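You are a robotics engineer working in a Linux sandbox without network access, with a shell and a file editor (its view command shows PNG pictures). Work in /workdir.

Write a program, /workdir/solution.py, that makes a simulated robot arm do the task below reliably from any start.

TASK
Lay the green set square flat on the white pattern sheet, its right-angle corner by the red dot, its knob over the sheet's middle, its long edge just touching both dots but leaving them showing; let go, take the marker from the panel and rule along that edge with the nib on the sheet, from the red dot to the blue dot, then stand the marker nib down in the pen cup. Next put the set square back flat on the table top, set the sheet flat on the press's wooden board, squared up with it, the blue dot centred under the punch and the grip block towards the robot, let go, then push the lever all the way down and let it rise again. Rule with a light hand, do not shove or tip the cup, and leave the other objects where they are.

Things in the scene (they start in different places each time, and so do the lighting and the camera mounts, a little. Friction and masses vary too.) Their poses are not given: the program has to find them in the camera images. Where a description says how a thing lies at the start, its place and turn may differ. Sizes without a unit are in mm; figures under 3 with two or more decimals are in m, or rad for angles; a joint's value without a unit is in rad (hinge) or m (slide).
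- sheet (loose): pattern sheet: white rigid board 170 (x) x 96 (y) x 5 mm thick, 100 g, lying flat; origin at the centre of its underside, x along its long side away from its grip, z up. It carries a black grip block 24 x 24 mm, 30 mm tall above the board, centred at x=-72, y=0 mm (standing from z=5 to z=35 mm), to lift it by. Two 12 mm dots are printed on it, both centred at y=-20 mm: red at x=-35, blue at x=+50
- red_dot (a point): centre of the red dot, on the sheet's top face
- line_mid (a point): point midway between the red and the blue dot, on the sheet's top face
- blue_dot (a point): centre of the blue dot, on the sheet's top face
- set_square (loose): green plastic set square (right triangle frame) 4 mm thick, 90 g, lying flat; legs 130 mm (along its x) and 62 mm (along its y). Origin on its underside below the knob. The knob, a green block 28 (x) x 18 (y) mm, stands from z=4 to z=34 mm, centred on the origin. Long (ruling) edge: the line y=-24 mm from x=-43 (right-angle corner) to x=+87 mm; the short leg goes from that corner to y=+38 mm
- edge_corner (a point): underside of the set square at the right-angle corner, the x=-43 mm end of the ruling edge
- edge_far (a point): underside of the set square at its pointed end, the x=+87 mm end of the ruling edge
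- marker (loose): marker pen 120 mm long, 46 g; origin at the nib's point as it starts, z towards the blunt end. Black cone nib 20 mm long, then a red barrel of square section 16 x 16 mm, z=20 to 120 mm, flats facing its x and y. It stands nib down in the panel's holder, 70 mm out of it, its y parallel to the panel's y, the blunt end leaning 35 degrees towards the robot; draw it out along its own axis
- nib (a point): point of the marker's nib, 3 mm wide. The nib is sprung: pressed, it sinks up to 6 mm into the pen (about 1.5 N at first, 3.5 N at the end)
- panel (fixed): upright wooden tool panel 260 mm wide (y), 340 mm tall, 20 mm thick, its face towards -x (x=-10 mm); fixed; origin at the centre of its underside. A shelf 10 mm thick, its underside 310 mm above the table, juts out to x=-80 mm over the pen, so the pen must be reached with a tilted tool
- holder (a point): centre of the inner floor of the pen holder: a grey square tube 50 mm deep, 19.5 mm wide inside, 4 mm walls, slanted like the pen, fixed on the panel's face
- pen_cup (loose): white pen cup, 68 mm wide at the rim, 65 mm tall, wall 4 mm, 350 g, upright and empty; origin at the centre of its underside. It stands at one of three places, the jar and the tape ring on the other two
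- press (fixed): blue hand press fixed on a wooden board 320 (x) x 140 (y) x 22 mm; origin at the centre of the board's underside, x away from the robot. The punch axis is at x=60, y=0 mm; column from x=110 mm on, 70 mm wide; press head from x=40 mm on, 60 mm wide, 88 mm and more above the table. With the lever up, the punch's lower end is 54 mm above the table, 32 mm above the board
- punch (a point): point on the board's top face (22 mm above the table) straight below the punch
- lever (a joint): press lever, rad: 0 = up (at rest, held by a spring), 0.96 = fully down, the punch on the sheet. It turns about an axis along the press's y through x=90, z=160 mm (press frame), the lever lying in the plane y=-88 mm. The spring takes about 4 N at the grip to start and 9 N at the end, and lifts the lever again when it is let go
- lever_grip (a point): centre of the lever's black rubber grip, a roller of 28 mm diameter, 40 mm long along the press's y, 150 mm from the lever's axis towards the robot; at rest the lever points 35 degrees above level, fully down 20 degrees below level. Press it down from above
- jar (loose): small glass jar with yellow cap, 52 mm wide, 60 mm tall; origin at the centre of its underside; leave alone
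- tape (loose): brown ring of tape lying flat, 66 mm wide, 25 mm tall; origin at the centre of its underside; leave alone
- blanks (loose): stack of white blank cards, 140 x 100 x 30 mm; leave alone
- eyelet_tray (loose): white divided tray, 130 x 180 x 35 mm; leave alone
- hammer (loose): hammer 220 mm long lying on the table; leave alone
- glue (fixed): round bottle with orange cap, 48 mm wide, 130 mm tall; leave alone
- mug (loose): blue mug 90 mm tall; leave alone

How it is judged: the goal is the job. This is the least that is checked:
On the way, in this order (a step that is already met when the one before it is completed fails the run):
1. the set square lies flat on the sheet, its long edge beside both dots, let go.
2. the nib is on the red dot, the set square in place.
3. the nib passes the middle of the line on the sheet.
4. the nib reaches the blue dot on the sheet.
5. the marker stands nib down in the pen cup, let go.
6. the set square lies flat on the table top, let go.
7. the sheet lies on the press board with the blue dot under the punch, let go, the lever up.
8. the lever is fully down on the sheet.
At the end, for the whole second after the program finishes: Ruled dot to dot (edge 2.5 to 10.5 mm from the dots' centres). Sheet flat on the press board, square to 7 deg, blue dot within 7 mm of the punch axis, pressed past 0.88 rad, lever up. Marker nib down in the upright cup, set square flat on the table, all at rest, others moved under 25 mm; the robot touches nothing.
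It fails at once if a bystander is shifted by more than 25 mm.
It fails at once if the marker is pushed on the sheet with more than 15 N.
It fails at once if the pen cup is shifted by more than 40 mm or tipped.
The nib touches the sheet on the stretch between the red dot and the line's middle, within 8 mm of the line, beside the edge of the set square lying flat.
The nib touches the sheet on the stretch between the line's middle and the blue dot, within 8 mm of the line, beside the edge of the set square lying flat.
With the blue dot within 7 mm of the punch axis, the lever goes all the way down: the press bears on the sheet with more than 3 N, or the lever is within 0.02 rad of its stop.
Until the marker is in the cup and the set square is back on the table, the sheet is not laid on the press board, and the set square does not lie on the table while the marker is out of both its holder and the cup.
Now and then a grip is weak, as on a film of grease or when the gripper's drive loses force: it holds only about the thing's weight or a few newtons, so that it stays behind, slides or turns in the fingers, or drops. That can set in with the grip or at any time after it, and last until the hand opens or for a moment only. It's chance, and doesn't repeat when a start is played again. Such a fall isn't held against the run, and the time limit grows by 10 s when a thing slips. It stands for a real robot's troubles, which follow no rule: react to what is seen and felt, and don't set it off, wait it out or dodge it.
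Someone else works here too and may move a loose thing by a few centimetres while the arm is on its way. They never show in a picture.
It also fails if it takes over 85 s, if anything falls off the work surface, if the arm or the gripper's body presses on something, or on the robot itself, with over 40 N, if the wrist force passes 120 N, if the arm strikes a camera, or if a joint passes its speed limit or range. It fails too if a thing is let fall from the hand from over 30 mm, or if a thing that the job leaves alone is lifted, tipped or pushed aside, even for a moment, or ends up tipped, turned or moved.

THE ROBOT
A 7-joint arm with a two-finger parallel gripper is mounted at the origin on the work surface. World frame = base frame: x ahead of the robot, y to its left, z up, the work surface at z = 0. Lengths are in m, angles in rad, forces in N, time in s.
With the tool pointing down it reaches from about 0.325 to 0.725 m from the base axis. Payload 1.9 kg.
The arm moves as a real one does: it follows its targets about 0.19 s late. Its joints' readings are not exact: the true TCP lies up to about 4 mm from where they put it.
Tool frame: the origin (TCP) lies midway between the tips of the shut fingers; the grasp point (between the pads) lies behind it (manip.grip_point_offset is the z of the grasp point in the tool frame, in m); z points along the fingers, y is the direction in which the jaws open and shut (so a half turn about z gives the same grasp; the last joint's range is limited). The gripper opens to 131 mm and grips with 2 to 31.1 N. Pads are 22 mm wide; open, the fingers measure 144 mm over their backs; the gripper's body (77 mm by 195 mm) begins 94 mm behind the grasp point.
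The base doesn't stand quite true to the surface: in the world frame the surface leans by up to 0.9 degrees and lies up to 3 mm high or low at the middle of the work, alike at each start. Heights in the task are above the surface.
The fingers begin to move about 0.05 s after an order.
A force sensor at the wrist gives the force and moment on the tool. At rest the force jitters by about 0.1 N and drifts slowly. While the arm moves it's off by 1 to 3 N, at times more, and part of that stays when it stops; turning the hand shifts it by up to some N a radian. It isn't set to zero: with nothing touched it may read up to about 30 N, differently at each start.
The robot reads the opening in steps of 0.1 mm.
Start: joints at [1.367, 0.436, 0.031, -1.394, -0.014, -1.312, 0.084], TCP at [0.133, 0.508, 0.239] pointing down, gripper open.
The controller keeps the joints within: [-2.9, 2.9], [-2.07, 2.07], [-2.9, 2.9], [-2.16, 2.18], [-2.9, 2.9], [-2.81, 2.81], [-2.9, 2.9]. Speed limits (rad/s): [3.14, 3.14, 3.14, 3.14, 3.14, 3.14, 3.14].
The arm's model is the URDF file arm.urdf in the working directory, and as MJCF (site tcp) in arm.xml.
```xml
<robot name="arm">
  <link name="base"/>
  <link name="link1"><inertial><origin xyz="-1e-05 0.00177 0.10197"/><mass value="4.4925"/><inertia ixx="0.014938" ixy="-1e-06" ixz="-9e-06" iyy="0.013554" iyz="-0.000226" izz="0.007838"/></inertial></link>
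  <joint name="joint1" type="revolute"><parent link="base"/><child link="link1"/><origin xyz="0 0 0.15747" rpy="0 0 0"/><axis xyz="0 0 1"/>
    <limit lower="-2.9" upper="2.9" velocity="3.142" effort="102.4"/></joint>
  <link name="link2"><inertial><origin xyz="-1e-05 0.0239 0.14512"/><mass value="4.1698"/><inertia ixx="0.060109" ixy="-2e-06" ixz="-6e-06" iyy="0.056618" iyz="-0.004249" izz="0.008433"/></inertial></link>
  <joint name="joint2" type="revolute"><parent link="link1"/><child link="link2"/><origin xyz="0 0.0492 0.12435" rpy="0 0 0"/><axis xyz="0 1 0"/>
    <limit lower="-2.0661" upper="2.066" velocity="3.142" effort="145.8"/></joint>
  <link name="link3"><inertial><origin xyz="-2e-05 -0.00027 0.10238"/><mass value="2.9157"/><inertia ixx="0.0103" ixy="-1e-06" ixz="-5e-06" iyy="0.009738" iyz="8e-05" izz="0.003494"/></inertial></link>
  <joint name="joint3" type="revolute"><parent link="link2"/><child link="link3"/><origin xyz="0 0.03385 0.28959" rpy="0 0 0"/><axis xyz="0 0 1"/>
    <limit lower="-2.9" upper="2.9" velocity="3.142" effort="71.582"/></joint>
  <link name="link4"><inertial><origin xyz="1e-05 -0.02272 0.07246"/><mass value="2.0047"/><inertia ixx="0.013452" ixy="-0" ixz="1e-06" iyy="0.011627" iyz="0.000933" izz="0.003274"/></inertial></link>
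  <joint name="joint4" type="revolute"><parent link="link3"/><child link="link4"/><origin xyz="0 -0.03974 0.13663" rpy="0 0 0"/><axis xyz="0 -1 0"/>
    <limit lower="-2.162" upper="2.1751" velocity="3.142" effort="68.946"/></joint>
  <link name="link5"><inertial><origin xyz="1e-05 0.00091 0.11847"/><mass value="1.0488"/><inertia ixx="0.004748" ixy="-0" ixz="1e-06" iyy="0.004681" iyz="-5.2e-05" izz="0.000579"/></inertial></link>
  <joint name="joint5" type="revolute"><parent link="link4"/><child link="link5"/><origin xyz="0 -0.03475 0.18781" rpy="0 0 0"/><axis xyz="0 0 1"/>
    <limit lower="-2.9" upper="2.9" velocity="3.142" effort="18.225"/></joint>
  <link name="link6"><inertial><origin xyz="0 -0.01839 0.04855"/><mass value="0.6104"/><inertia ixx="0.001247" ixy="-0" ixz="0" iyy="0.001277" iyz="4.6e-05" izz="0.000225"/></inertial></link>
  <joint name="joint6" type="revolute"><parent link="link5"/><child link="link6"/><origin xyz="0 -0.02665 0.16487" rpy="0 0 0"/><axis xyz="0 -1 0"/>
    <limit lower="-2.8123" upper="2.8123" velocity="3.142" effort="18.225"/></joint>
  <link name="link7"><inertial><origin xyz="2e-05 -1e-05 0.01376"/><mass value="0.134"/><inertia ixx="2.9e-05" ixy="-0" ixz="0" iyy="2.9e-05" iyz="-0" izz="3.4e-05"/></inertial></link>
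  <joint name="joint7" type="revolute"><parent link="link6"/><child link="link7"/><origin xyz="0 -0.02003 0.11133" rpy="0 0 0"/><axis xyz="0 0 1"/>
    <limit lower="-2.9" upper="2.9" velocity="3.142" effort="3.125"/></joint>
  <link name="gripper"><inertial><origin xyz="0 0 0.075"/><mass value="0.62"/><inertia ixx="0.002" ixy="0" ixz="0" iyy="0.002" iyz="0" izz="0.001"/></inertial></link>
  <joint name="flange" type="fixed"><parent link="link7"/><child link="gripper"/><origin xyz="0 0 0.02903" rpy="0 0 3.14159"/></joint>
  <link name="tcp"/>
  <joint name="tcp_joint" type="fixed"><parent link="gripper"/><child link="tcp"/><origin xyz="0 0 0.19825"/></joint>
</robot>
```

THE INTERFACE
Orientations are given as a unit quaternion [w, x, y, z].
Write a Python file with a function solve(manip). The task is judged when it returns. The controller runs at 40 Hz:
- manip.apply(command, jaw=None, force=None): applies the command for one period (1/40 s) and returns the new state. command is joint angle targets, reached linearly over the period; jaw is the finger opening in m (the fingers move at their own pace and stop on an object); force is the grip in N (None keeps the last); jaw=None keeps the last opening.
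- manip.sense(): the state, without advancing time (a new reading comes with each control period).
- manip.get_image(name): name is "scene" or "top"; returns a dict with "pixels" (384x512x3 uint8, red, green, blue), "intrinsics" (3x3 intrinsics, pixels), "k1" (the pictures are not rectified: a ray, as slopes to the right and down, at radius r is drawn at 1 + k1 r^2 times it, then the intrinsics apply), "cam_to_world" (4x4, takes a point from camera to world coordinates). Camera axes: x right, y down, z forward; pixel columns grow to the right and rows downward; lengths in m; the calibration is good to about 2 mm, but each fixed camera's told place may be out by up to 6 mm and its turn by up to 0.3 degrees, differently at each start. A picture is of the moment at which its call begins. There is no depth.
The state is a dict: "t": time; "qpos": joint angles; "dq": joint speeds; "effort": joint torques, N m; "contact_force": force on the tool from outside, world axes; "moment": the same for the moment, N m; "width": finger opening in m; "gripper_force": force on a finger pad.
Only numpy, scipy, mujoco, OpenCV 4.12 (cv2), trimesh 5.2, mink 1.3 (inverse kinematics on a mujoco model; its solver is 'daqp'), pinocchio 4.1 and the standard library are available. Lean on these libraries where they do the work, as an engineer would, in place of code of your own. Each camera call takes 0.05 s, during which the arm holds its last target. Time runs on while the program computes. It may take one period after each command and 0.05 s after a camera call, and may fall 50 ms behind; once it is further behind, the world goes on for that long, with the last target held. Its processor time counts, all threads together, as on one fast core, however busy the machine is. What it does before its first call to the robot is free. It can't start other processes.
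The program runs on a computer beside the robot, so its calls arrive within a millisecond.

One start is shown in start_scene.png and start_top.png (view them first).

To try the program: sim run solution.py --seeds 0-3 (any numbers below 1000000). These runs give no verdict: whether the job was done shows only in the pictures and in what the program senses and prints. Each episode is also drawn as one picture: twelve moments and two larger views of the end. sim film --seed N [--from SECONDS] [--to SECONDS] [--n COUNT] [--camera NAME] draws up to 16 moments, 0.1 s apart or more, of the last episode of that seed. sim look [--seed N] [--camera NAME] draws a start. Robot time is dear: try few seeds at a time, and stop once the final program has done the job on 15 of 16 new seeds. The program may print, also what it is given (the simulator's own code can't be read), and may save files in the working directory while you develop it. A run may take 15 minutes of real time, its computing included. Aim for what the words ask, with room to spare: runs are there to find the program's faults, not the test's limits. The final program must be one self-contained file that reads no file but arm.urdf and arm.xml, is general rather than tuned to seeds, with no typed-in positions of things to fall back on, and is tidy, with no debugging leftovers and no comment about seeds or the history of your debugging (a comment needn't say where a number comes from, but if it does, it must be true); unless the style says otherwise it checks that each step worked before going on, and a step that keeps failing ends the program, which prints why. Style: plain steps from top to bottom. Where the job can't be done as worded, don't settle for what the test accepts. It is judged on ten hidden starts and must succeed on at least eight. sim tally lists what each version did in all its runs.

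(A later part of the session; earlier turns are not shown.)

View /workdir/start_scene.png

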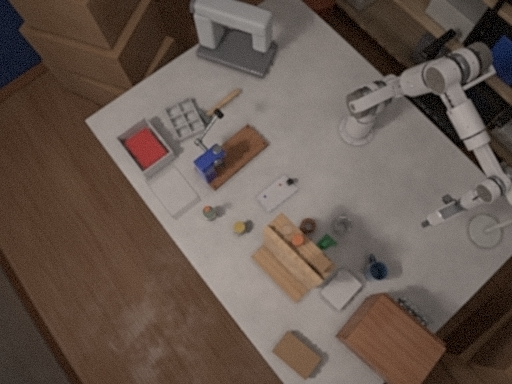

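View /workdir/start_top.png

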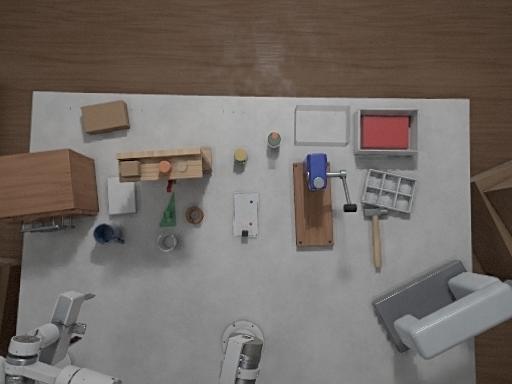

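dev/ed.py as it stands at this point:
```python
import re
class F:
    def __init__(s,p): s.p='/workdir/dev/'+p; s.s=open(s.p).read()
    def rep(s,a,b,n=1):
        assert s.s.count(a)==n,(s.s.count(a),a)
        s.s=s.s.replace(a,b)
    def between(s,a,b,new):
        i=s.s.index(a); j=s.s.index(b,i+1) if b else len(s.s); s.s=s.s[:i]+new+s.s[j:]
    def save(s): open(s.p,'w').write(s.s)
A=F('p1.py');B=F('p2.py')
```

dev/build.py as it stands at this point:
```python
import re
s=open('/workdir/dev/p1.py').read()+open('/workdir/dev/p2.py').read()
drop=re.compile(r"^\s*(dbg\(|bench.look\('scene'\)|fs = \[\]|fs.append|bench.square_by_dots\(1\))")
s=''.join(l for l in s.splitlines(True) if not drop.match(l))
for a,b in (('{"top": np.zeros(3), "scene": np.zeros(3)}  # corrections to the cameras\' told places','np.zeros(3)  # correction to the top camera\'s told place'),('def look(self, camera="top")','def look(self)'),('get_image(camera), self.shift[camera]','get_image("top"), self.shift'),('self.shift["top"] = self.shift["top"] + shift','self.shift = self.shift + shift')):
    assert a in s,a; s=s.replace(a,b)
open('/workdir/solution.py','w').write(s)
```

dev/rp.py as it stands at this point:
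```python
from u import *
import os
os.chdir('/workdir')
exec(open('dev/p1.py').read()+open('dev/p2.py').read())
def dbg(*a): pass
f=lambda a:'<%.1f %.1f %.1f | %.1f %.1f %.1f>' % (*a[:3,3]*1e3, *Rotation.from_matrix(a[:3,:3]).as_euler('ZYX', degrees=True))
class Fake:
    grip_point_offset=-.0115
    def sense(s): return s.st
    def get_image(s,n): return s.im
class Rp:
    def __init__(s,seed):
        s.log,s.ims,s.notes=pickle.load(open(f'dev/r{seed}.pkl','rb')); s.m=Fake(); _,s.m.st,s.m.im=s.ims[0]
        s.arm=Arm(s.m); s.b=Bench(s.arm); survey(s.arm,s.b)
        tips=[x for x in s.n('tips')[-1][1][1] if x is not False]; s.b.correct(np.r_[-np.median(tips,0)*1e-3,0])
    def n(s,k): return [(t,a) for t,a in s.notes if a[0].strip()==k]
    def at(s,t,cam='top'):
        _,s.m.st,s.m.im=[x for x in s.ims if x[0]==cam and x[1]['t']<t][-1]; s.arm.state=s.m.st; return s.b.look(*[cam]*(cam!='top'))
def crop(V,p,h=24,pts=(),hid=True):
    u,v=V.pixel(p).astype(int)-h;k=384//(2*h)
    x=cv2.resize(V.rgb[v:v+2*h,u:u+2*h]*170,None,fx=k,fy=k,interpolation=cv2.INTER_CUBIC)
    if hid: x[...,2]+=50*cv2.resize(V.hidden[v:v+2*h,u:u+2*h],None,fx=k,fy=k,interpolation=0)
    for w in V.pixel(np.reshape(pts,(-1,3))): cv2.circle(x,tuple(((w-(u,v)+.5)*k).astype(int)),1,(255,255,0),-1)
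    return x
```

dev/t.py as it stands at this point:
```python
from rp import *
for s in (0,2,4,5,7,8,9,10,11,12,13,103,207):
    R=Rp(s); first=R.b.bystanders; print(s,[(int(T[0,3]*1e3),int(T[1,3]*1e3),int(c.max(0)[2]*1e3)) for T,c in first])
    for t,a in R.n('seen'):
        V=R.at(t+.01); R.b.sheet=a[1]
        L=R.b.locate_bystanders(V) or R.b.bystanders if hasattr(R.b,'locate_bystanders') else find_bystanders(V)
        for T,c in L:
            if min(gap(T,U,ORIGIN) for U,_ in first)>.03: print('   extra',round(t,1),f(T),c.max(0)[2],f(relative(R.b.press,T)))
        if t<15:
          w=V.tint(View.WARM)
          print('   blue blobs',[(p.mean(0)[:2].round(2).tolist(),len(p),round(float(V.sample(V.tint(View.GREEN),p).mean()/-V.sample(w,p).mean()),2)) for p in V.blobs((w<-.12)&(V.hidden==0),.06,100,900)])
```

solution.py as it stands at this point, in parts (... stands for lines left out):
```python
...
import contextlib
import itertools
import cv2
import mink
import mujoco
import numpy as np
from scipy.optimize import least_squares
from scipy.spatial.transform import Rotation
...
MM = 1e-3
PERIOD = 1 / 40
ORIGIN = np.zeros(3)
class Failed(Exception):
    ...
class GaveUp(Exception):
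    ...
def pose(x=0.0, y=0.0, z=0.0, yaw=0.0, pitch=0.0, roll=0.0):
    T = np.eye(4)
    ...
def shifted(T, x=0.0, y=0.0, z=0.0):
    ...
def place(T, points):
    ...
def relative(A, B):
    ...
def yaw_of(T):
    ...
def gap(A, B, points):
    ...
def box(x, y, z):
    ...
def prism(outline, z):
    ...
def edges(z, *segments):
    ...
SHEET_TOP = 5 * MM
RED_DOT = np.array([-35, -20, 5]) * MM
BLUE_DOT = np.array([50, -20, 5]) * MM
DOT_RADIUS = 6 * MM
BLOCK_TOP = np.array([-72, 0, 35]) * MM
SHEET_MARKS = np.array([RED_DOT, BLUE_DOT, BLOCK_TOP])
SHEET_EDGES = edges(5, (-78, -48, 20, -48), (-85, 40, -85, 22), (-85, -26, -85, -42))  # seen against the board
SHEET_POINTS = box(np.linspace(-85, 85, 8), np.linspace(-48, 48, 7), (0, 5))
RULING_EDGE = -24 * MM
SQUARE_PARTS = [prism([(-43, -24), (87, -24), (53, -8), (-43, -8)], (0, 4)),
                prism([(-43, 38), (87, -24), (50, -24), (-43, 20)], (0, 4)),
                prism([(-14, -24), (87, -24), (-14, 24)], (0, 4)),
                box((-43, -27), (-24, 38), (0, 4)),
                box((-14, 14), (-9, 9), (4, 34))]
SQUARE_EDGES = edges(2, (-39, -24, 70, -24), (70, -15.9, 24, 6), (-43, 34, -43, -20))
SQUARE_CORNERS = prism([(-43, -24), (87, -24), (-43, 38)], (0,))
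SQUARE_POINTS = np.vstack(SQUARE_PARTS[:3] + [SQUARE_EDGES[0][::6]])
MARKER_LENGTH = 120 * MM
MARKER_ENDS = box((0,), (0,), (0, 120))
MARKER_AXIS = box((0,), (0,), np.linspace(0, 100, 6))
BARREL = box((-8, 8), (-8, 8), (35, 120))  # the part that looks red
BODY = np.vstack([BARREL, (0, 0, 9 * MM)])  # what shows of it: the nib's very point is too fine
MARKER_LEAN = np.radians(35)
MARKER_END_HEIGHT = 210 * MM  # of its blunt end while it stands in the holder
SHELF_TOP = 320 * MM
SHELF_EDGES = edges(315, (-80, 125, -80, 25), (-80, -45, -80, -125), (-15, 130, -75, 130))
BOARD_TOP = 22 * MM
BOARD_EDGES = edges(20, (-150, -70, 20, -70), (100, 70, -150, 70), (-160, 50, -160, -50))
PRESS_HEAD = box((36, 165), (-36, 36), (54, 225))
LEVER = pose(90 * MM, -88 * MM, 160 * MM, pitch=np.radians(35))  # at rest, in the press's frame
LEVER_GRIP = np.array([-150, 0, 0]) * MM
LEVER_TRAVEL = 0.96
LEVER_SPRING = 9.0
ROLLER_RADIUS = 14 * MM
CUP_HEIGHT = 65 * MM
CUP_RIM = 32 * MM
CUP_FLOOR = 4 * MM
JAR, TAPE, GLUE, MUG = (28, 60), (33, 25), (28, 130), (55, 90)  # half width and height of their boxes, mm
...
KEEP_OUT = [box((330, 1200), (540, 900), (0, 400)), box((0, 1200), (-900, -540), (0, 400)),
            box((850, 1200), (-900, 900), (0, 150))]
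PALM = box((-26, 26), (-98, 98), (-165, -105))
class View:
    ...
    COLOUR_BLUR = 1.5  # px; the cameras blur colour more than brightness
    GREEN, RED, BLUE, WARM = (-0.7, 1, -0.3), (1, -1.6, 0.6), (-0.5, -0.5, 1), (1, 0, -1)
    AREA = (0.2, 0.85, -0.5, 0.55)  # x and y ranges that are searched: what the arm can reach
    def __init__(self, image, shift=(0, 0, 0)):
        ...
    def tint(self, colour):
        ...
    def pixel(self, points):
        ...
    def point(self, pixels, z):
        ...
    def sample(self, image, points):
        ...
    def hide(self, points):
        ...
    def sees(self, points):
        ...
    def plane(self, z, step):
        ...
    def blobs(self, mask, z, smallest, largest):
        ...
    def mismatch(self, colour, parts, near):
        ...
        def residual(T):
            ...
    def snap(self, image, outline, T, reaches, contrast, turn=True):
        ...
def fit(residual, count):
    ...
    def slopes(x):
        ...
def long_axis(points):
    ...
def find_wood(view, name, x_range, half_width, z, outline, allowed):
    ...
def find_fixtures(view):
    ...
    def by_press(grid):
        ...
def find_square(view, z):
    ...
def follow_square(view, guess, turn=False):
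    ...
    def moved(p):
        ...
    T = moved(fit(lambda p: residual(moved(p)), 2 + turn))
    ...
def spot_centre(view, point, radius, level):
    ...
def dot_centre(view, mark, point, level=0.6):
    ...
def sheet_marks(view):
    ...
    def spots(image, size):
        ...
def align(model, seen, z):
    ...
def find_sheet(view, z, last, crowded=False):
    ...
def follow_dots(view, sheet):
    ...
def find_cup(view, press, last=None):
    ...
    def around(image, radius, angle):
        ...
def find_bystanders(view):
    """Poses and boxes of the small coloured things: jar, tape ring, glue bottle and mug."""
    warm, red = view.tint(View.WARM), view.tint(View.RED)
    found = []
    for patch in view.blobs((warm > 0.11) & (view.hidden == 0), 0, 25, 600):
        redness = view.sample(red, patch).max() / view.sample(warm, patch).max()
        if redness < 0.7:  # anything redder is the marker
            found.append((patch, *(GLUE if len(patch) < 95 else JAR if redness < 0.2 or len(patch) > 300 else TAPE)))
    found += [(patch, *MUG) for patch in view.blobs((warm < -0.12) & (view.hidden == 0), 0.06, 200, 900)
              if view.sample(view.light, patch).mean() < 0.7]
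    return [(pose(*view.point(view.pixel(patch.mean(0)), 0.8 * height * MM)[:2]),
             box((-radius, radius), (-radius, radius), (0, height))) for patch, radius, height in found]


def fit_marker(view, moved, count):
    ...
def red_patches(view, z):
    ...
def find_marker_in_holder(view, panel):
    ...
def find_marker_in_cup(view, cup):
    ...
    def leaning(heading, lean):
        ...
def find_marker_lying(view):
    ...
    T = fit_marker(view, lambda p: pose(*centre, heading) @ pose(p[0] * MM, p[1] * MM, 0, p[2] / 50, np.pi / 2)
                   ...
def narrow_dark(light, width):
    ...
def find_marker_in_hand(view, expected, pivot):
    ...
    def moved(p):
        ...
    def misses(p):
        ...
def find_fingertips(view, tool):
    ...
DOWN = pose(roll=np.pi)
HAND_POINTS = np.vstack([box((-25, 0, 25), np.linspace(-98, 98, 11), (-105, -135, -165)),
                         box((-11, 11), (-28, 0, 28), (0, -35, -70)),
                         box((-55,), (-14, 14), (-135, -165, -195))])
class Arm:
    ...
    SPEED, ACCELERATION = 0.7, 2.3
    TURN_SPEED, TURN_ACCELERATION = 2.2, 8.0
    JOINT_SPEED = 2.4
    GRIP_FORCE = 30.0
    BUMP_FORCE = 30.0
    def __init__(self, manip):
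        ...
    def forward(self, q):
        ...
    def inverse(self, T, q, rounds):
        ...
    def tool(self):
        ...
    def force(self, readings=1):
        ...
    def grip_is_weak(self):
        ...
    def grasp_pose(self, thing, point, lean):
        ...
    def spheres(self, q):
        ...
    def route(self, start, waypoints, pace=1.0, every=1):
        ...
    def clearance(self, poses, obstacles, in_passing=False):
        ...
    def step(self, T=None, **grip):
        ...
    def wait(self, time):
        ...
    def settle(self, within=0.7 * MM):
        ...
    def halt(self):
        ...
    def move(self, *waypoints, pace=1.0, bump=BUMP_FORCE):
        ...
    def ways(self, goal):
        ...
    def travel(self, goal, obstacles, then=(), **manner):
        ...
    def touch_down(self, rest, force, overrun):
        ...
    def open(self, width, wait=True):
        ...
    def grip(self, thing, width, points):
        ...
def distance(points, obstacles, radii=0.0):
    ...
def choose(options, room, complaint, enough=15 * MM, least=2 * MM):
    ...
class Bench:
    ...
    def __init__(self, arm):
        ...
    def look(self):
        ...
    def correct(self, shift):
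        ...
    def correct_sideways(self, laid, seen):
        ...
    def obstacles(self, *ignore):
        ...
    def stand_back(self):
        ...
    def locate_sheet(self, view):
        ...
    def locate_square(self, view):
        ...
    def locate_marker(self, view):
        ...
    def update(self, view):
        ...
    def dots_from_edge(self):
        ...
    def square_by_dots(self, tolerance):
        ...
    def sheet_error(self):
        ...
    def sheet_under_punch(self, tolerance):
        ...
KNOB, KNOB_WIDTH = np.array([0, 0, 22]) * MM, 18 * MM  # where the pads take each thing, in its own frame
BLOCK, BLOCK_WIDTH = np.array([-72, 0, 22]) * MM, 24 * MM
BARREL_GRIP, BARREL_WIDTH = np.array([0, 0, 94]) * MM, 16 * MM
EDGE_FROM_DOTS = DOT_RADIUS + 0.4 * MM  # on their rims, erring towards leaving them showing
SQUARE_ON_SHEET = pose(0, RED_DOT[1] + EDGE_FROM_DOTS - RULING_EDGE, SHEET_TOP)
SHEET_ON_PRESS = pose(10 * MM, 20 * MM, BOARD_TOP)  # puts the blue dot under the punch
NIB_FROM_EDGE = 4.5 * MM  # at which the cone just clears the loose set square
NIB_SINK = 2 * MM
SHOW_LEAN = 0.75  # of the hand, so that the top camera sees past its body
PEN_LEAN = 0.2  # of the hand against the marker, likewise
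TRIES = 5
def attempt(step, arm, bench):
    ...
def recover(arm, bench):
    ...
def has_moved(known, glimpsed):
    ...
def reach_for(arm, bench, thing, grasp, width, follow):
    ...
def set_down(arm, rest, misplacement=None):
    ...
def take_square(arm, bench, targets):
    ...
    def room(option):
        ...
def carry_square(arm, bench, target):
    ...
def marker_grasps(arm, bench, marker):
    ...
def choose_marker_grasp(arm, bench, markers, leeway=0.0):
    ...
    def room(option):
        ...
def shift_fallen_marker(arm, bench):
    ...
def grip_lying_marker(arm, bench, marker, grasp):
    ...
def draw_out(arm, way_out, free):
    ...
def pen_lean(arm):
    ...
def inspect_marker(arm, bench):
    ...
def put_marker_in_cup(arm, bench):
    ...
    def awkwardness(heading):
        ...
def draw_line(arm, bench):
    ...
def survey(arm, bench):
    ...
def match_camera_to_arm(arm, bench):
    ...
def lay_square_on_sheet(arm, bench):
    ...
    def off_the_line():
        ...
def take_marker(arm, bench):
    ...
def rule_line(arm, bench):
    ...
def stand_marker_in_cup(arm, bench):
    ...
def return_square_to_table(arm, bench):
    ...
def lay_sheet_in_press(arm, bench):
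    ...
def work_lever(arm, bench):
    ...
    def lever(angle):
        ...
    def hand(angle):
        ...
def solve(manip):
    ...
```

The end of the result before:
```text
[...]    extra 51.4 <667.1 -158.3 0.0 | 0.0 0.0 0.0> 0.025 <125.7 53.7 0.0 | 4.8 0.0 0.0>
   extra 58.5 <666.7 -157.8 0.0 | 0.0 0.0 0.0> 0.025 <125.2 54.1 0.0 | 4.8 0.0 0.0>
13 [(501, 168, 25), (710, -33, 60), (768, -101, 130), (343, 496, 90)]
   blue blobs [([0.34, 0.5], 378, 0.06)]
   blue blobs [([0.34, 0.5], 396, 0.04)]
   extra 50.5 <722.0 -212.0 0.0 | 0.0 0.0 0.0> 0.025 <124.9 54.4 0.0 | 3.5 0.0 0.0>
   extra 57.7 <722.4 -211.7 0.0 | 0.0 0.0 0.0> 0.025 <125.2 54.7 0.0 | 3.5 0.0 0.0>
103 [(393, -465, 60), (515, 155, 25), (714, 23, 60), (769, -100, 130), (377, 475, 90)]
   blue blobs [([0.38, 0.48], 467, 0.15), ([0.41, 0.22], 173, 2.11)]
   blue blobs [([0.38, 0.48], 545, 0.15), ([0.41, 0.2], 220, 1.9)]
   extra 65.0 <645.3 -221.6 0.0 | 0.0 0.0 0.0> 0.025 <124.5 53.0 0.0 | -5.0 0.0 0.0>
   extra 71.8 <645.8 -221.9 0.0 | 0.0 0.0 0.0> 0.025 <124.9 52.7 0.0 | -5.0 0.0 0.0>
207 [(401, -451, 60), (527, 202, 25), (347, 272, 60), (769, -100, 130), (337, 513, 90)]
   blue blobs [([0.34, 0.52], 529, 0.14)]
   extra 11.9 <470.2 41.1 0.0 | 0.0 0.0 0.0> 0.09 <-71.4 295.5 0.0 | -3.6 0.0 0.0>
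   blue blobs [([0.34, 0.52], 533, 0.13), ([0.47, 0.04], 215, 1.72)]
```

```bash
cd /workdir/dev && python3 - <<'E'
from ed import *
A.rep('''    found += [(patch, *MUG) for patch in view.blobs((warm < -0.12) & (view.hidden == 0), 0.06, 200, 900)
              if view.sample(view.light, patch).mean() < 0.7]
''','''    for patch in view.blobs((warm < -0.12) & (view.hidden == 0), 0.06, 200, 900):
        greenness = view.sample(view.tint(View.GREEN), patch).mean() / -view.sample(warm, patch).mean()
        if greenness < 0.7 and view.sample(view.light, patch).mean() < 0.7:  # anything greener is the set square
            found.append((patch, *MUG))
''')
A.save()
E
python3 t.py | grep -v "blue blobs" | grep -v "0.025 <12"; python3 build.py; cd ..; awk 'length>120' solution.py | wc -l; md5sum solution.py; sim run solution.py --seeds 208-211
```

```text
0 [(699, 19, 25), (484, 126, 60), (769, -101, 130)]
2 [(412, -471, 60), (340, 291, 25), (538, 184, 60), (769, -101, 130), (335, 516, 90)]
4 [(496, 148, 25), (353, 304, 60), (769, -102, 130), (360, 522, 90)]
5 [(401, -445, 60), (494, 124, 25), (674, 22, 60), (767, -101, 130), (329, 479, 90)]
7 [(398, -467, 60), (338, 231, 25), (530, 168, 60), (770, -99, 130), (324, 537, 90)]
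8 [(649, -15, 25), (498, 194, 60), (768, -101, 130), (360, 535, 90)]
9 [(408, -477, 60), (521, 126, 25), (340, 258, 60), (769, -100, 130), (343, 485, 90)]
10 [(713, 0, 25), (508, 158, 60), (767, -99, 130), (333, 491, 90)]
11 [(516, 197, 25), (371, 265, 60), (767, -100, 130), (347, 487, 90)]
12 [(713, 35, 25), (320, 319, 60), (767, -101, 130), (344, 522, 90)]
13 [(501, 168, 25), (710, -33, 60), (768, -101, 130), (343, 496, 90)]
103 [(393, -465, 60), (515, 155, 25), (714, 23, 60), (769, -100, 130), (377, 475, 90)]
207 [(401, -451, 60), (527, 202, 25), (347, 272, 60), (769, -100, 130), (337, 513, 90)]
0
03d73675d2e19b370d881bca91123d6f  solution.py
seed 208: ran (50.08 s, 0.07 s of it while the program computed)
  peaks (forces smoothed over 0.04 s; joint_speed as a share of its limit): {'wrist_N': 23.32, 'joint_speed': 0.65}
  printed:
      0.0 s  found everything
      2.5 s  camera matched to the arm, it was 6.5 mm out
      9.5 s  set square laid, its edge 6.1 and 5.9 mm from the dots
     13.3 s  marker in hand
     21.9 s  line ruled with 1.7 to 2.8 N on the nib
     27.9 s  marker in the cup, the edge now 6.3 and 6.1 mm from the dots
     35.0 s  set square back on the table
     42.1 s  sheet in the press, the blue dot 1.5 mm from the punch, 0.2 degrees off square
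     48.7 s  lever pushed to its stop with 23 N and up again
    Done.
seed 209: ran (55.24 s, 0.17 s of it while the program computed)
  peaks (forces smoothed over 0.04 s; joint_speed as a share of its limit): {'wrist_N': 22.91, 'joint_speed': 0.63}
  printed:
      0.0 s  found everything
      2.9 s  camera matched to the arm, it was 7.8 mm out
     11.9 s  set square laid, its edge 7.2 and 7.7 mm from the dots
     15.9 s  marker in hand
     25.2 s  line ruled with 1.8 to 2.8 N on the nib
     30.9 s  marker in the cup, the edge now 7.2 and 7.7 mm from the dots
     38.8 s  set square back on the table
     46.1 s  sheet in the press, the blue dot 1.4 mm from the punch, 0.3 degrees off square
     53.9 s  lever pushed to its stop with 21 N and up again
    Done.
seed 210: ran (56.75 s, 0.05 s of it while the program computed)
  peaks (forces smoothed over 0.04 s; joint_speed as a share of its limit): {'wrist_N': 23.01, 'joint_speed': 0.64}; upsets: ['set_square was moved 23 mm at 3.7 s']
  printed:
      0.0 s  found everything
      2.8 s  camera matched to the arm, it was 11.0 mm out
      4.2 s  lay_square_on_sheet failed: it has been moved
     14.1 s  set square laid, its edge 4.9 and 7.3 mm from the dots
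     18.0 s  marker in hand
     26.9 s  line ruled with 1.5 to 3.0 N on the nib
     33.6 s  marker in the cup, the edge now 4.9 and 7.3 mm from the dots
     40.9 s  set square back on the table
     48.1 s  sheet in the press, the blue dot 2.1 mm from the punch, 0.8 degrees off square
     55.4 s  lever pushed to its stop with 22 N and up again
    Done.
seed 211: ran (1.66 s, 0.11 s of it while the program computed)
  peaks (forces smoothed over 0.04 s; joint_speed as a share of its limit): {'wrist_N': 0.05, 'joint_speed': 0.0}
  printed:
      0.0 s  survey failed: the panel is not to be seen
      0.0 s  survey failed: the panel is not to be seen
      0.0 s  survey failed: the panel is not to be seen
      0.0 s  survey failed: the panel is not to be seen
      0.0 s  survey failed: the panel is not to be seen
    Stopped: survey failed 5 times, last because the panel is not to be seen.
seed 208 drawn, picture: /workdir/pics/film_66_208.png
seed 209 drawn, picture: /workdir/pics/film_66_209.png
seed 210 drawn, picture: /workdir/pics/film_66_210.png
4 run
```

```bash
cd /workdir; time sim look --seed 211 --camera top; ls -t pics | head -2; python3 -c "
import cv2,glob,os
f=max(glob.glob('pics/*')+glob.glob('*.png'),key=os.path.getmtime);im=cv2.imread(f);print(f,im.shape);cv2.imwrite('dev/o.png',cv2.resize(im,(1024,768),interpolation=cv2.INTER_CUBIC))"; cat dev/u.py; ls dev
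```

View /workdir/dev/o.png

```text
picture: /workdir/pics/look_3.png
look_3.png
film_66_210.png
pics/look_3.png (384, 512, 3)
import cv2,pickle,numpy as np
np.set_printoptions(precision=4,suppress=True,linewidth=160)
def load(i): return pickle.load(open(f'/workdir/dev/s{i}.pkl','rb'))
def avg(d,k='top'):
    im=dict(d[k][0]); im['pixels']=np.mean([x['pixels'] for x in d[k]],0).astype(np.float32); return im
def proj(im,P):
    T=im['cam_to_world'];c=(np.asarray(P,float)-T[:3,3])@T[:3,:3];s=c[...,:2]/c[...,2:]
    s=s*(1+im['k1']*(s**2).sum(-1,keepdims=True));K=im['intrinsics'];return s*K[0,0]+K[:2,2]
def grid(ims,n):
    ims=list(ims)
    while len(ims)%n: ims.append(ims[0]*0)
    return np.vstack([np.hstack(ims[i:i+n]) for i in range(0,len(ims),n)])
def save(p,a): cv2.imwrite('/workdir/dev/'+p,np.clip(a,0,255).astype(np.uint8)[:,:,::-1])
a.png
b.png
build.py
cap.py
ed.py
go.sh
kin.py
o.png
out.txt
p1.py
p1_old.py
p2.py
probe.pkl
probe.py
r0.pkl
r1.pkl
r10.pkl
r103.pkl
r11.pkl
r12.pkl
r13.pkl
r2.pkl
r207.pkl
r3.pkl
r4.pkl
r5.pkl
r6.pkl
r7.pkl
r8.pkl
r9.pkl
rec.py
rp.py
s0.pkl
s1.pkl
s10.pkl
s11.pkl
s12.pkl
s13.pkl
s2.pkl
s3.pkl
s4.pkl
s5.pkl
s6.pkl
s7.pkl
s8.pkl
s9.pkl
scene.png
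show.py
t.py
t1.py
t2.py
t3.py
t4.py
t5.py
t_103.py
t_fd.py
t_fs.py
top.png
tr.py
trial.py
u.py
v.py
why.py
x1.py
x2.py
x3.py
x4.py

real	0m0.324s
user	0m0.042s
sys	0m0.013s
```

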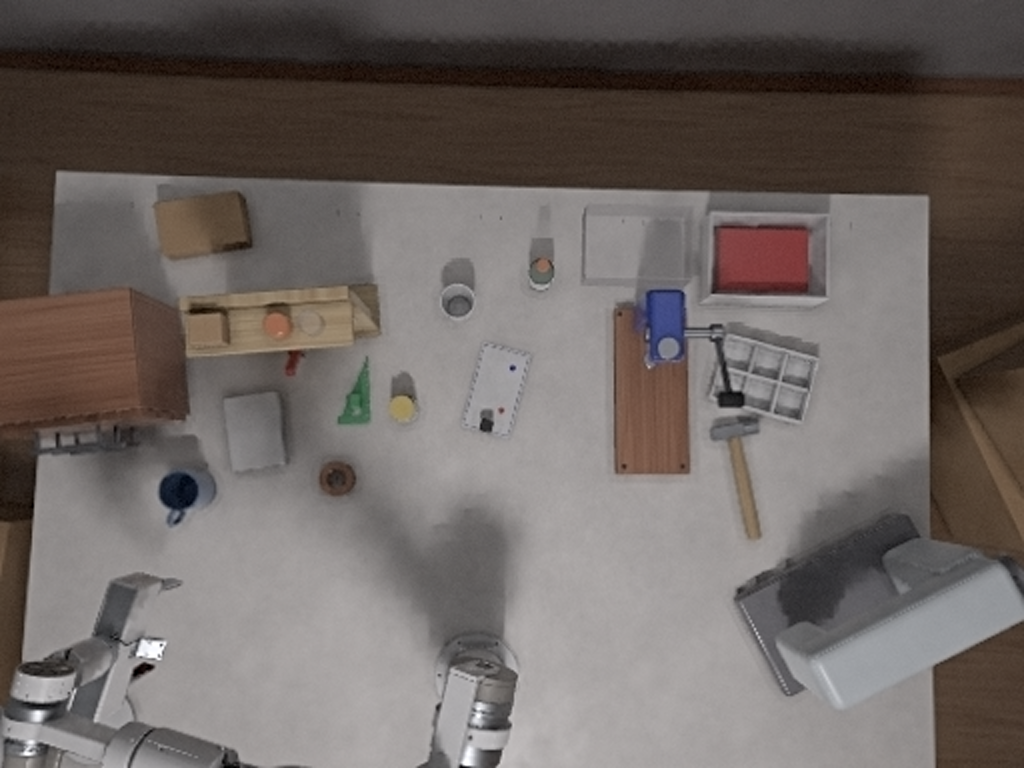

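```bash
cd /workdir; mkdir -p dev/looks; for s in 211 $(seq 1000 1198); do p=$(sim look --seed $s --camera top | awk '{print $2}'); mv $p dev/looks/$s.png; done; ls dev/looks | wc -l
cd dev; cat > sv.py <<'E'
from rp import *
import glob,collections,sys
D=[load(i)['top'][0] for i in range(14)]
ref=D[0]; st=pickle.load(open('dev/r0.pkl','rb'))[1][0][1]
sift=cv2.SIFT_create(contrastThreshold=.015)
def feats(p): 
    k,d=sift.detectAndCompute(cv2.cvtColor(p,cv2.COLOR_RGB2GRAY),None); return np.array([x.pt for x in k]),d
def edge(p):
    g=cv2.GaussianBlur(np.log(p[...,2].astype('f4')+10),(0,0),1.5); return g
mask=np.zeros((384,512),'u1'); mask[70:97,10:490]=1; mask[70:140,10:50]=1; mask[70:250,445:480]=1; mask[350:380,445:480]=1;mask[240:310,2:28]=1;mask[315:380,215:265]=1
def calib(p):
    W=np.eye(2,3,dtype='f4')
    for b in (15,7,3): _,W=cv2.findTransformECC(edge(p),edge(ref['pixels']),W,cv2.MOTION_EUCLIDEAN,(3,60,1e-5),mask,b)
    W=cv2.invertAffineTransform(W)
    P=box((0,400,900),(-700,0,700),(0,)); px=View(ref).pixel(P)@W[:,:2].T+W[:,2]
    V=View(ref); C0=ref['cam_to_world'].copy(); C0[:3,3]=np.mean([d['cam_to_world'][:3,3] for d in D],0)
    def r(x): V.camera=C0@pose(0,0,0,*x); return (V.pixel(P)-px).ravel()
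    x=least_squares(r,np.zeros(3)).x
    return dict(ref,pixels=p,cam_to_world=C0@pose(0,0,0,*x))
def images():
    if not os.path.exists('dev/looks.pkl'):
        o={}
        for fn in sorted(glob.glob('dev/looks/*.png')):
            try: o[int(os.path.basename(fn)[:-4])]=calib(cv2.imread(fn)[...,::-1].copy())
            except cv2.error: print('nocal',fn)
        pickle.dump(o,open('dev/looks.pkl','wb'))
    return pickle.load(open('dev/looks.pkl','rb'))
m=Fake(); m.st=st; arm=Arm(m)
def run(im):
    m.im=im; b=Bench(arm)
    try: survey(arm,b); return b,'ok'
    except Failed as e: return b,str(e)
if __name__=='__main__':
    print(np.std([d['cam_to_world'][:3,3] for d in D],0),np.ptp([d['intrinsics'][0,0] for d in D]),np.ptp([d['k1'] for d in D]))
    P=box((350,700),(-300,400),(0,)); print([int(1e3*abs(View(calib(d['pixels'])).point(View(d).pixel(P),0)-P).max()) for d in D])
    res={s:run(im) for s,im in images().items()}
    bad=collections.defaultdict(list)
    for s,(b,r) in res.items():
        if r!='ok' or b.marker_place!='holder': bad[r].append(s)
    print(len(res),dict(bad))
E
python3 sv.py
```

```text
200
[0.0135 0.0094 0.0093] 0.0 0.0
[5, 21, 21, 20, 27, 22, 13, 16, 9, 17, 14, 25, 14, 12]
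nocal dev/looks/1058.png
199 {'the marker is not to be seen': [1016, 1057, 1070, 1114, 1151, 1189], 'the pen cup is not to be seen': [1021], 'the press board is not to be seen': [1024, 1055, 1088, 1184, 1192], 'the press is not to be seen': [1031, 1053, 1081], 'the marker does not lie flat and in full view': [1045, 1140, 1179], 'the panel is not to be seen': [211]}
```

```bash
cd /workdir/dev; cat > t.py <<'E'
from sv import *
I=images(); L=[]
for s in map(int,sys.argv[1:]):
    b,r=run(I[s]); V=View(I[s]); x=cv2.resize(I[s]['pixels'][90:290,60:410],None,fx=1.4,fy=1.4,interpolation=cv2.INTER_CUBIC)
    def dr(P,c=(255,255,0)):
        for w in V.pixel(np.reshape(P,(-1,3))): cv2.circle(x,tuple(((w-(60,90)+.5)*1.4).astype(int)),0,c,-1)
    if b.panel is not None: dr(place(b.panel,SHELF_EDGES[0])); dr(place(b.press,BOARD_EDGES[0]))
    cv2.putText(x,f'{s} {r}',(5,14),0,.5,(255,255,0)); L.append(x)
    print(s,r,f(I[s]['cam_to_world']),b.panel is not None and f(b.panel))
save('o.png',grid(L,4))
E
python3 t.py 1016 1057 1070 1114 1151 1189 1045 1140 1179 1021 1024 1055 1088 1184 1192 1031 1053 1081 211
```

View /workdir/dev/o.png

```text
1016 the marker is not to be seen <416.9 -26.1 1624.4 | -90.9 -0.1 -174.7> <700.4 217.9 0.0 | -2.5 0.0 0.0>
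1057 the marker is not to be seen <416.9 -26.1 1624.4 | -91.9 0.4 -174.8> <677.1 265.4 0.0 | -5.2 0.0 0.0>
1070 the marker is not to be seen <416.9 -26.1 1624.4 | -91.4 -0.2 -175.5> <707.7 225.8 0.0 | 6.8 0.0 0.0>
1114 the marker is not to be seen <416.9 -26.1 1624.4 | -90.5 -0.9 -175.1> <691.8 232.0 0.0 | -2.9 0.0 0.0>
1151 the marker is not to be seen <416.9 -26.1 1624.4 | -90.6 -0.7 -174.2> <678.7 242.0 0.0 | 11.0 0.0 0.0>
1189 the marker is not to be seen <416.9 -26.1 1624.4 | -91.7 0.8 -175.7> <693.5 254.4 0.0 | -3.4 0.0 0.0>
1045 the marker does not lie flat and in full view <416.9 -26.1 1624.4 | -93.2 0.4 -176.0> <657.7 291.7 0.0 | -7.8 0.0 0.0>
1140 the marker does not lie flat and in full view <416.9 -26.1 1624.4 | -91.7 -0.5 -174.8> <684.7 295.4 0.0 | -2.3 0.0 0.0>
1179 the marker does not lie flat and in full view <416.9 -26.1 1624.4 | -88.9 -0.3 -175.4> <632.2 236.6 0.0 | -7.1 0.0 0.0>
1021 the pen cup is not to be seen <416.9 -26.1 1624.4 | -92.2 0.7 -174.2> <662.5 267.3 0.0 | 0.5 0.0 0.0>
1024 the press board is not to be seen <416.9 -26.1 1624.4 | -91.4 0.7 -176.3> False
1055 the press board is not to be seen <416.9 -26.1 1624.4 | -89.7 0.2 -175.6> False
1088 the press board is not to be seen <416.9 -26.1 1624.4 | -90.6 0.4 -175.0> False
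1184 the press board is not to be seen <416.9 -26.1 1624.4 | -90.0 -0.3 -175.4> False
1192 the press board is not to be seen <416.9 -26.1 1624.4 | -89.7 -0.6 -175.4> False
1031 the press is not to be seen <416.9 -26.1 1624.4 | -91.8 0.2 -174.3> False
1053 the press is not to be seen <416.9 -26.1 1624.4 | -91.1 -0.1 -175.8> False
1081 the press is not to be seen <416.9 -26.1 1624.4 | -91.4 -0.1 -175.6> False
211 the panel is not to be seen <416.9 -26.1 1624.4 | -88.8 0.1 -176.0> False
```

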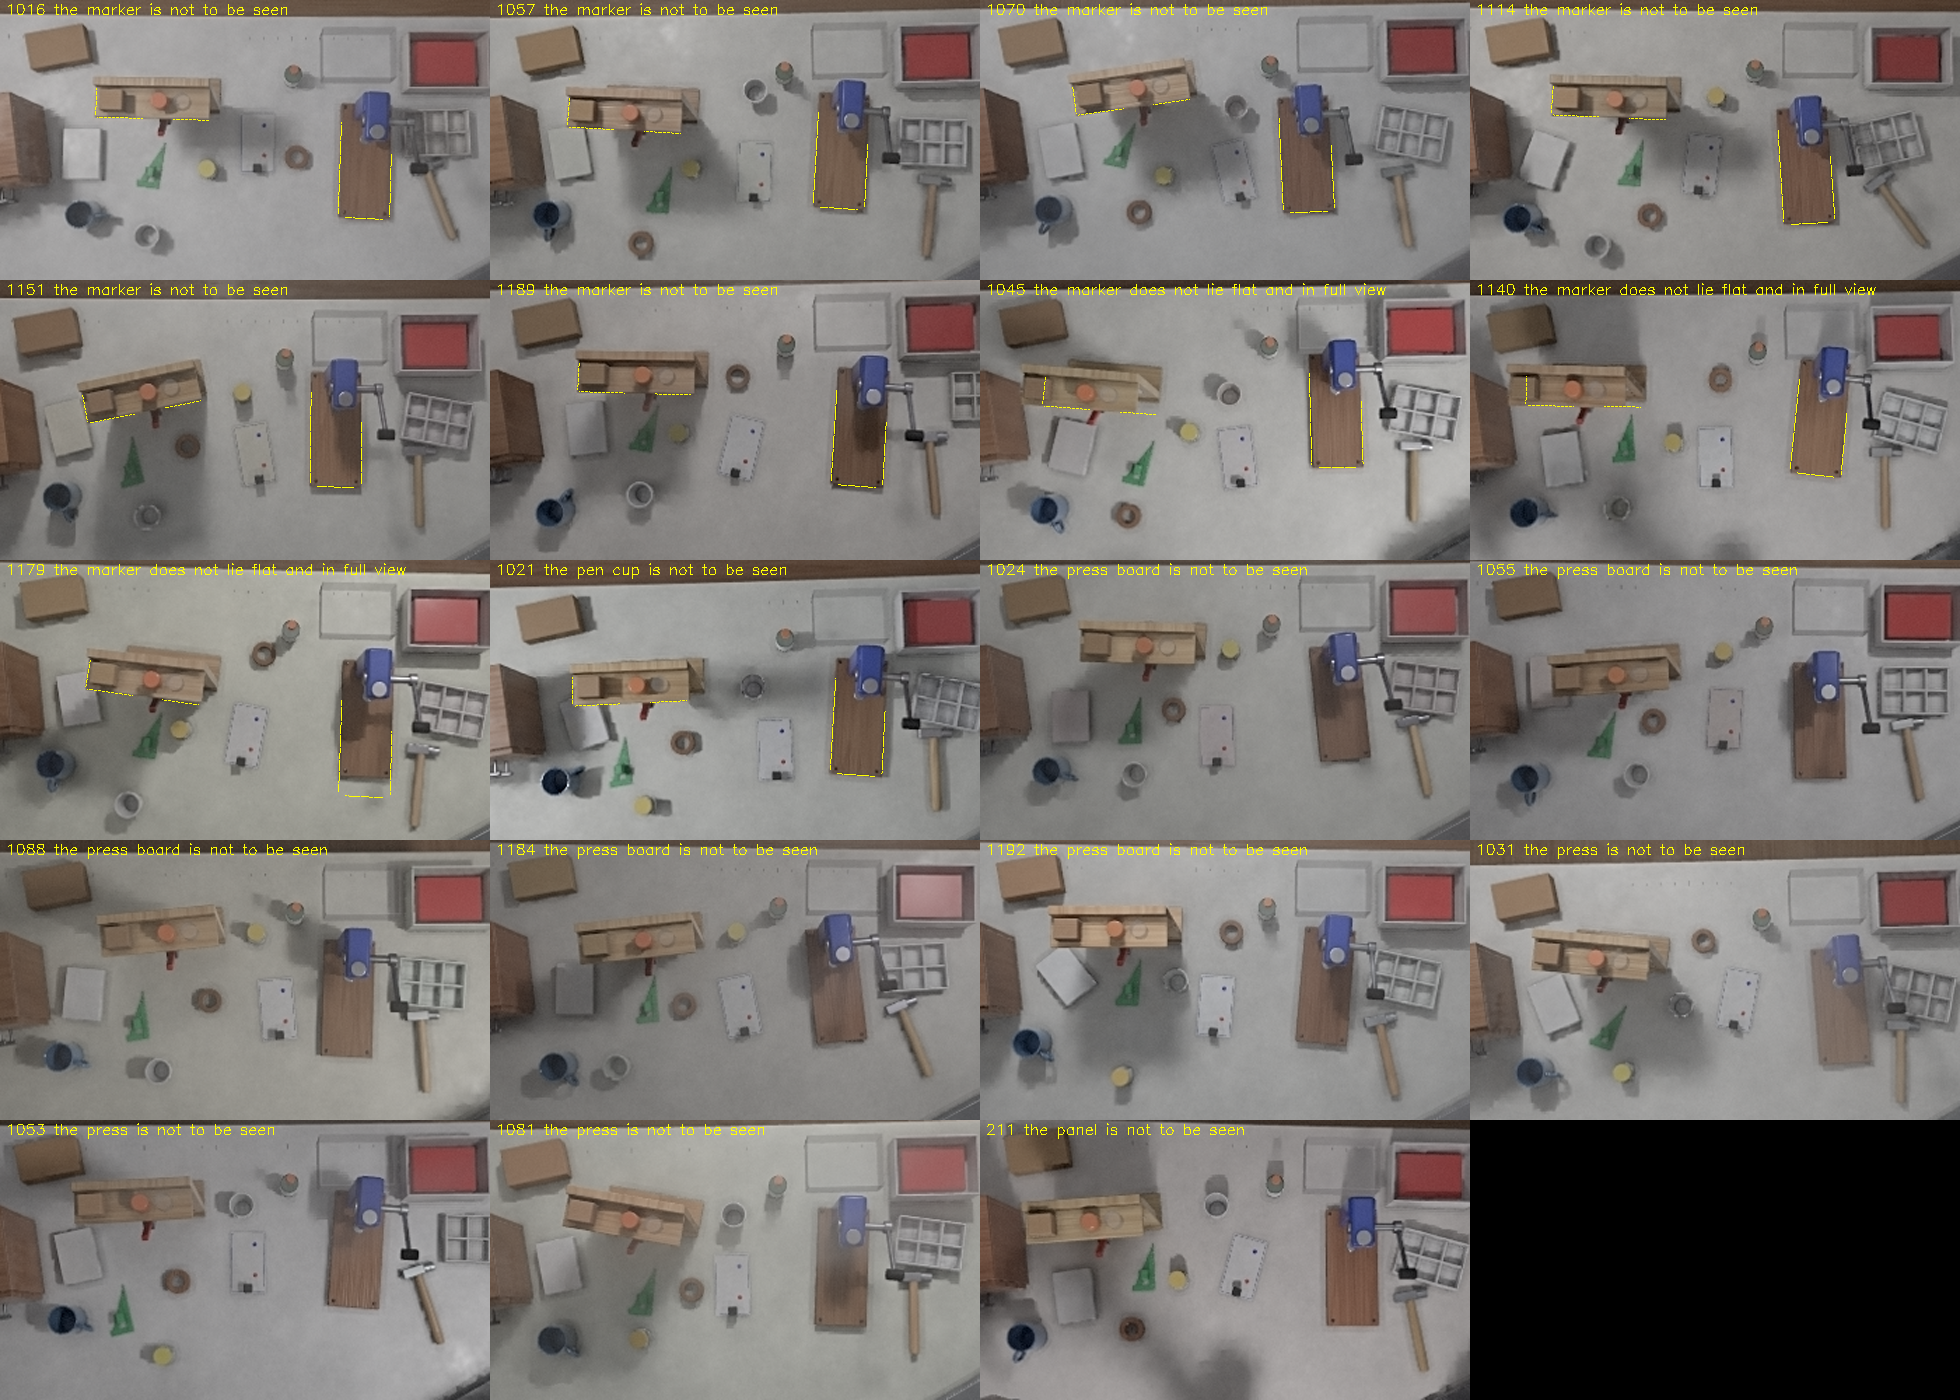

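```bash
cd /workdir/dev; cat > st.py <<'E'
from sv import *
I=images(); S=collections.defaultdict(list)
for s,im in I.items():
    b,r=run(im); V=View(im); W,Rd,B,G=(V.tint(c) for c in (V.WARM,V.RED,V.BLUE,V.GREEN))
    def a(k,v): S[k].append((float(v),s))
    g=V.plane(.15,.006); bl=V.sample(cv2.blur(B,(7,7)),g); a('blue',bl.max())
    c=V.blobs(B>.5*bl.max(),.15,200,2000)[0].mean(0)
    P=c*(1,1,0)+box(range(-210,-90,10),range(-25,26,10),(22,)); w=V.sample(W,P); a('board w',w.mean()); a('board r/w',V.sample(Rd,P).mean()/w.mean())
    w=W[165:195,5:50].mean(); a('cab w',w); a('cab r/w',Rd[165:195,5:50].mean()/w)
    P=box(range(200,420,6),range(-150,150,6),(0,)); a('table w99',np.percentile(V.sample(W,P),99)); a('table r99',np.percentile(V.sample(Rd,P),99.5))
    if b.panel is not None:
        P=place(b.panel,box((-70,-60,-30),(40,50,60,-80,-90),(320,))); w=V.sample(W,P); a('panel w',w.mean()); a('panel r/w',V.sample(Rd,P).mean()/w.mean())
        P=place(b.panel,box(range(-120,-90,2),range(-12,13,2),(210,))); rr=V.sample(Rd,P); a('marker r',rr.max()); a('marker r/w',rr.max()/V.sample(W,P)[rr.argmax()])
    if b.square is not None:
        a('green',V.sample(G,place(b.square,(0,-8e-3,.01)))); a('sq resid',np.sum(V.mismatch(V.GREEN,SQUARE_PARTS,place(b.square,SQUARE_CORNERS))(b.square)**2))
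        M=sheet_marks(V)
        for k,mm,p in zip(('reddot','bluedot','block'),M,place(b.sheet,SHEET_MARKS)): a(k,V.sample(mm,p))
for k,v in S.items():
    v.sort(); print('%-11s'%k,' '.join('%.2f(%d)'%x for x in v[:5]),'| %.2f |'%v[len(v)//2][0],' '.join('%.2f(%d)'%x for x in v[-5:]))
E
python3 st.py
```

```text
blue        0.36(1081) 0.36(1031) 0.43(1053) 0.47(1100) 0.48(1024) | 0.68 | 0.79(1110) 0.80(1071) 0.80(1054) 0.81(1095) 0.82(1152)
board w     0.17(1081) 0.17(1031) 0.20(1184) 0.21(1019) 0.22(1024) | 0.33 | 0.40(1162) 0.41(1002) 0.41(1103) 0.41(1049) 0.42(1107)
board r/w   0.21(1037) 0.21(1167) 0.25(1132) 0.26(1129) 0.27(1063) | 0.40 | 0.49(1192) 0.50(1029) 0.53(1104) 0.53(1135) 0.57(1184)
cab w       0.17(1125) 0.17(1143) 0.17(1062) 0.19(1090) 0.21(1021) | 0.37 | 0.42(1116) 0.43(1047) 0.43(1023) 0.43(1042) 0.44(1002)
cab r/w     0.22(1037) 0.23(1167) 0.24(1132) 0.25(1063) 0.25(1129) | 0.39 | 0.53(1003) 0.54(1143) 0.54(1054) 0.55(1104) 0.58(1062)
table w99   -0.02(1150) -0.02(1151) -0.02(1073) -0.02(1068) -0.02(1155) | -0.01 | 0.20(1006) 0.24(1049) 0.25(1091) 0.29(1137) 0.32(1181)
table r99   -0.01(1133) -0.01(1164) -0.01(1089) -0.01(1093) -0.01(1073) | 0.00 | 0.12(1070) 0.13(1091) 0.13(1181) 0.14(1049) 0.15(1137)
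panel w     0.19(1016) 0.21(1150) 0.22(1114) 0.22(1029) 0.22(1132) | 0.27 | 0.34(1015) 0.34(1172) 0.35(1051) 0.35(1079) 0.35(1102)
panel r/w   -0.07(1038) -0.03(1167) -0.02(1188) 0.00(1012) 0.01(1195) | 0.18 | 0.33(1077) 0.33(1146) 0.34(1048) 0.34(1117) 0.34(1194)
marker r    -0.00(1045) 0.01(1140) 0.17(1189) 0.20(1057) 0.21(1070) | 0.44 | 0.59(1026) 0.59(1155) 0.60(1087) 0.60(1012) 0.63(1152)
marker r/w  -0.09(1045) 0.50(1140) 0.78(1189) 0.80(1162) 0.82(1141) | 0.94 | 1.00(1006) 1.00(1069) 1.00(1105) 1.01(1119) 1.01(1046)
green       0.18(1189) 0.20(1122) 0.20(1016) 0.21(1019) 0.21(1146) | 0.33 | 0.39(1188) 0.39(1112) 0.40(1155) 0.40(1142) 0.40(1195)
sq resid    0.01(1042) 0.01(1001) 0.01(1149) 0.01(1033) 0.01(1173) | 0.02 | 0.05(1146) 0.05(1132) 0.05(1019) 0.05(1096) 0.08(1189)
reddot      0.75(1169) 0.84(1077) 0.88(1016) 0.90(1179) 0.92(1010) | 1.25 | 1.50(1037) 1.52(1177) 1.52(1078) 1.54(1123) 1.61(1167)
bluedot     0.53(1016) 0.63(1059) 0.67(1179) 0.69(1070) 0.73(1150) | 1.06 | 1.38(1067) 1.39(1111) 1.41(1025) 1.41(1139) 1.53(1105)
block       0.74(1087) 0.75(1150) 0.76(1001) 0.79(1022) 0.81(1027) | 1.22 | 1.42(1119) 1.43(1139) 1.45(1062) 1.45(1033) 1.66(1112)
```

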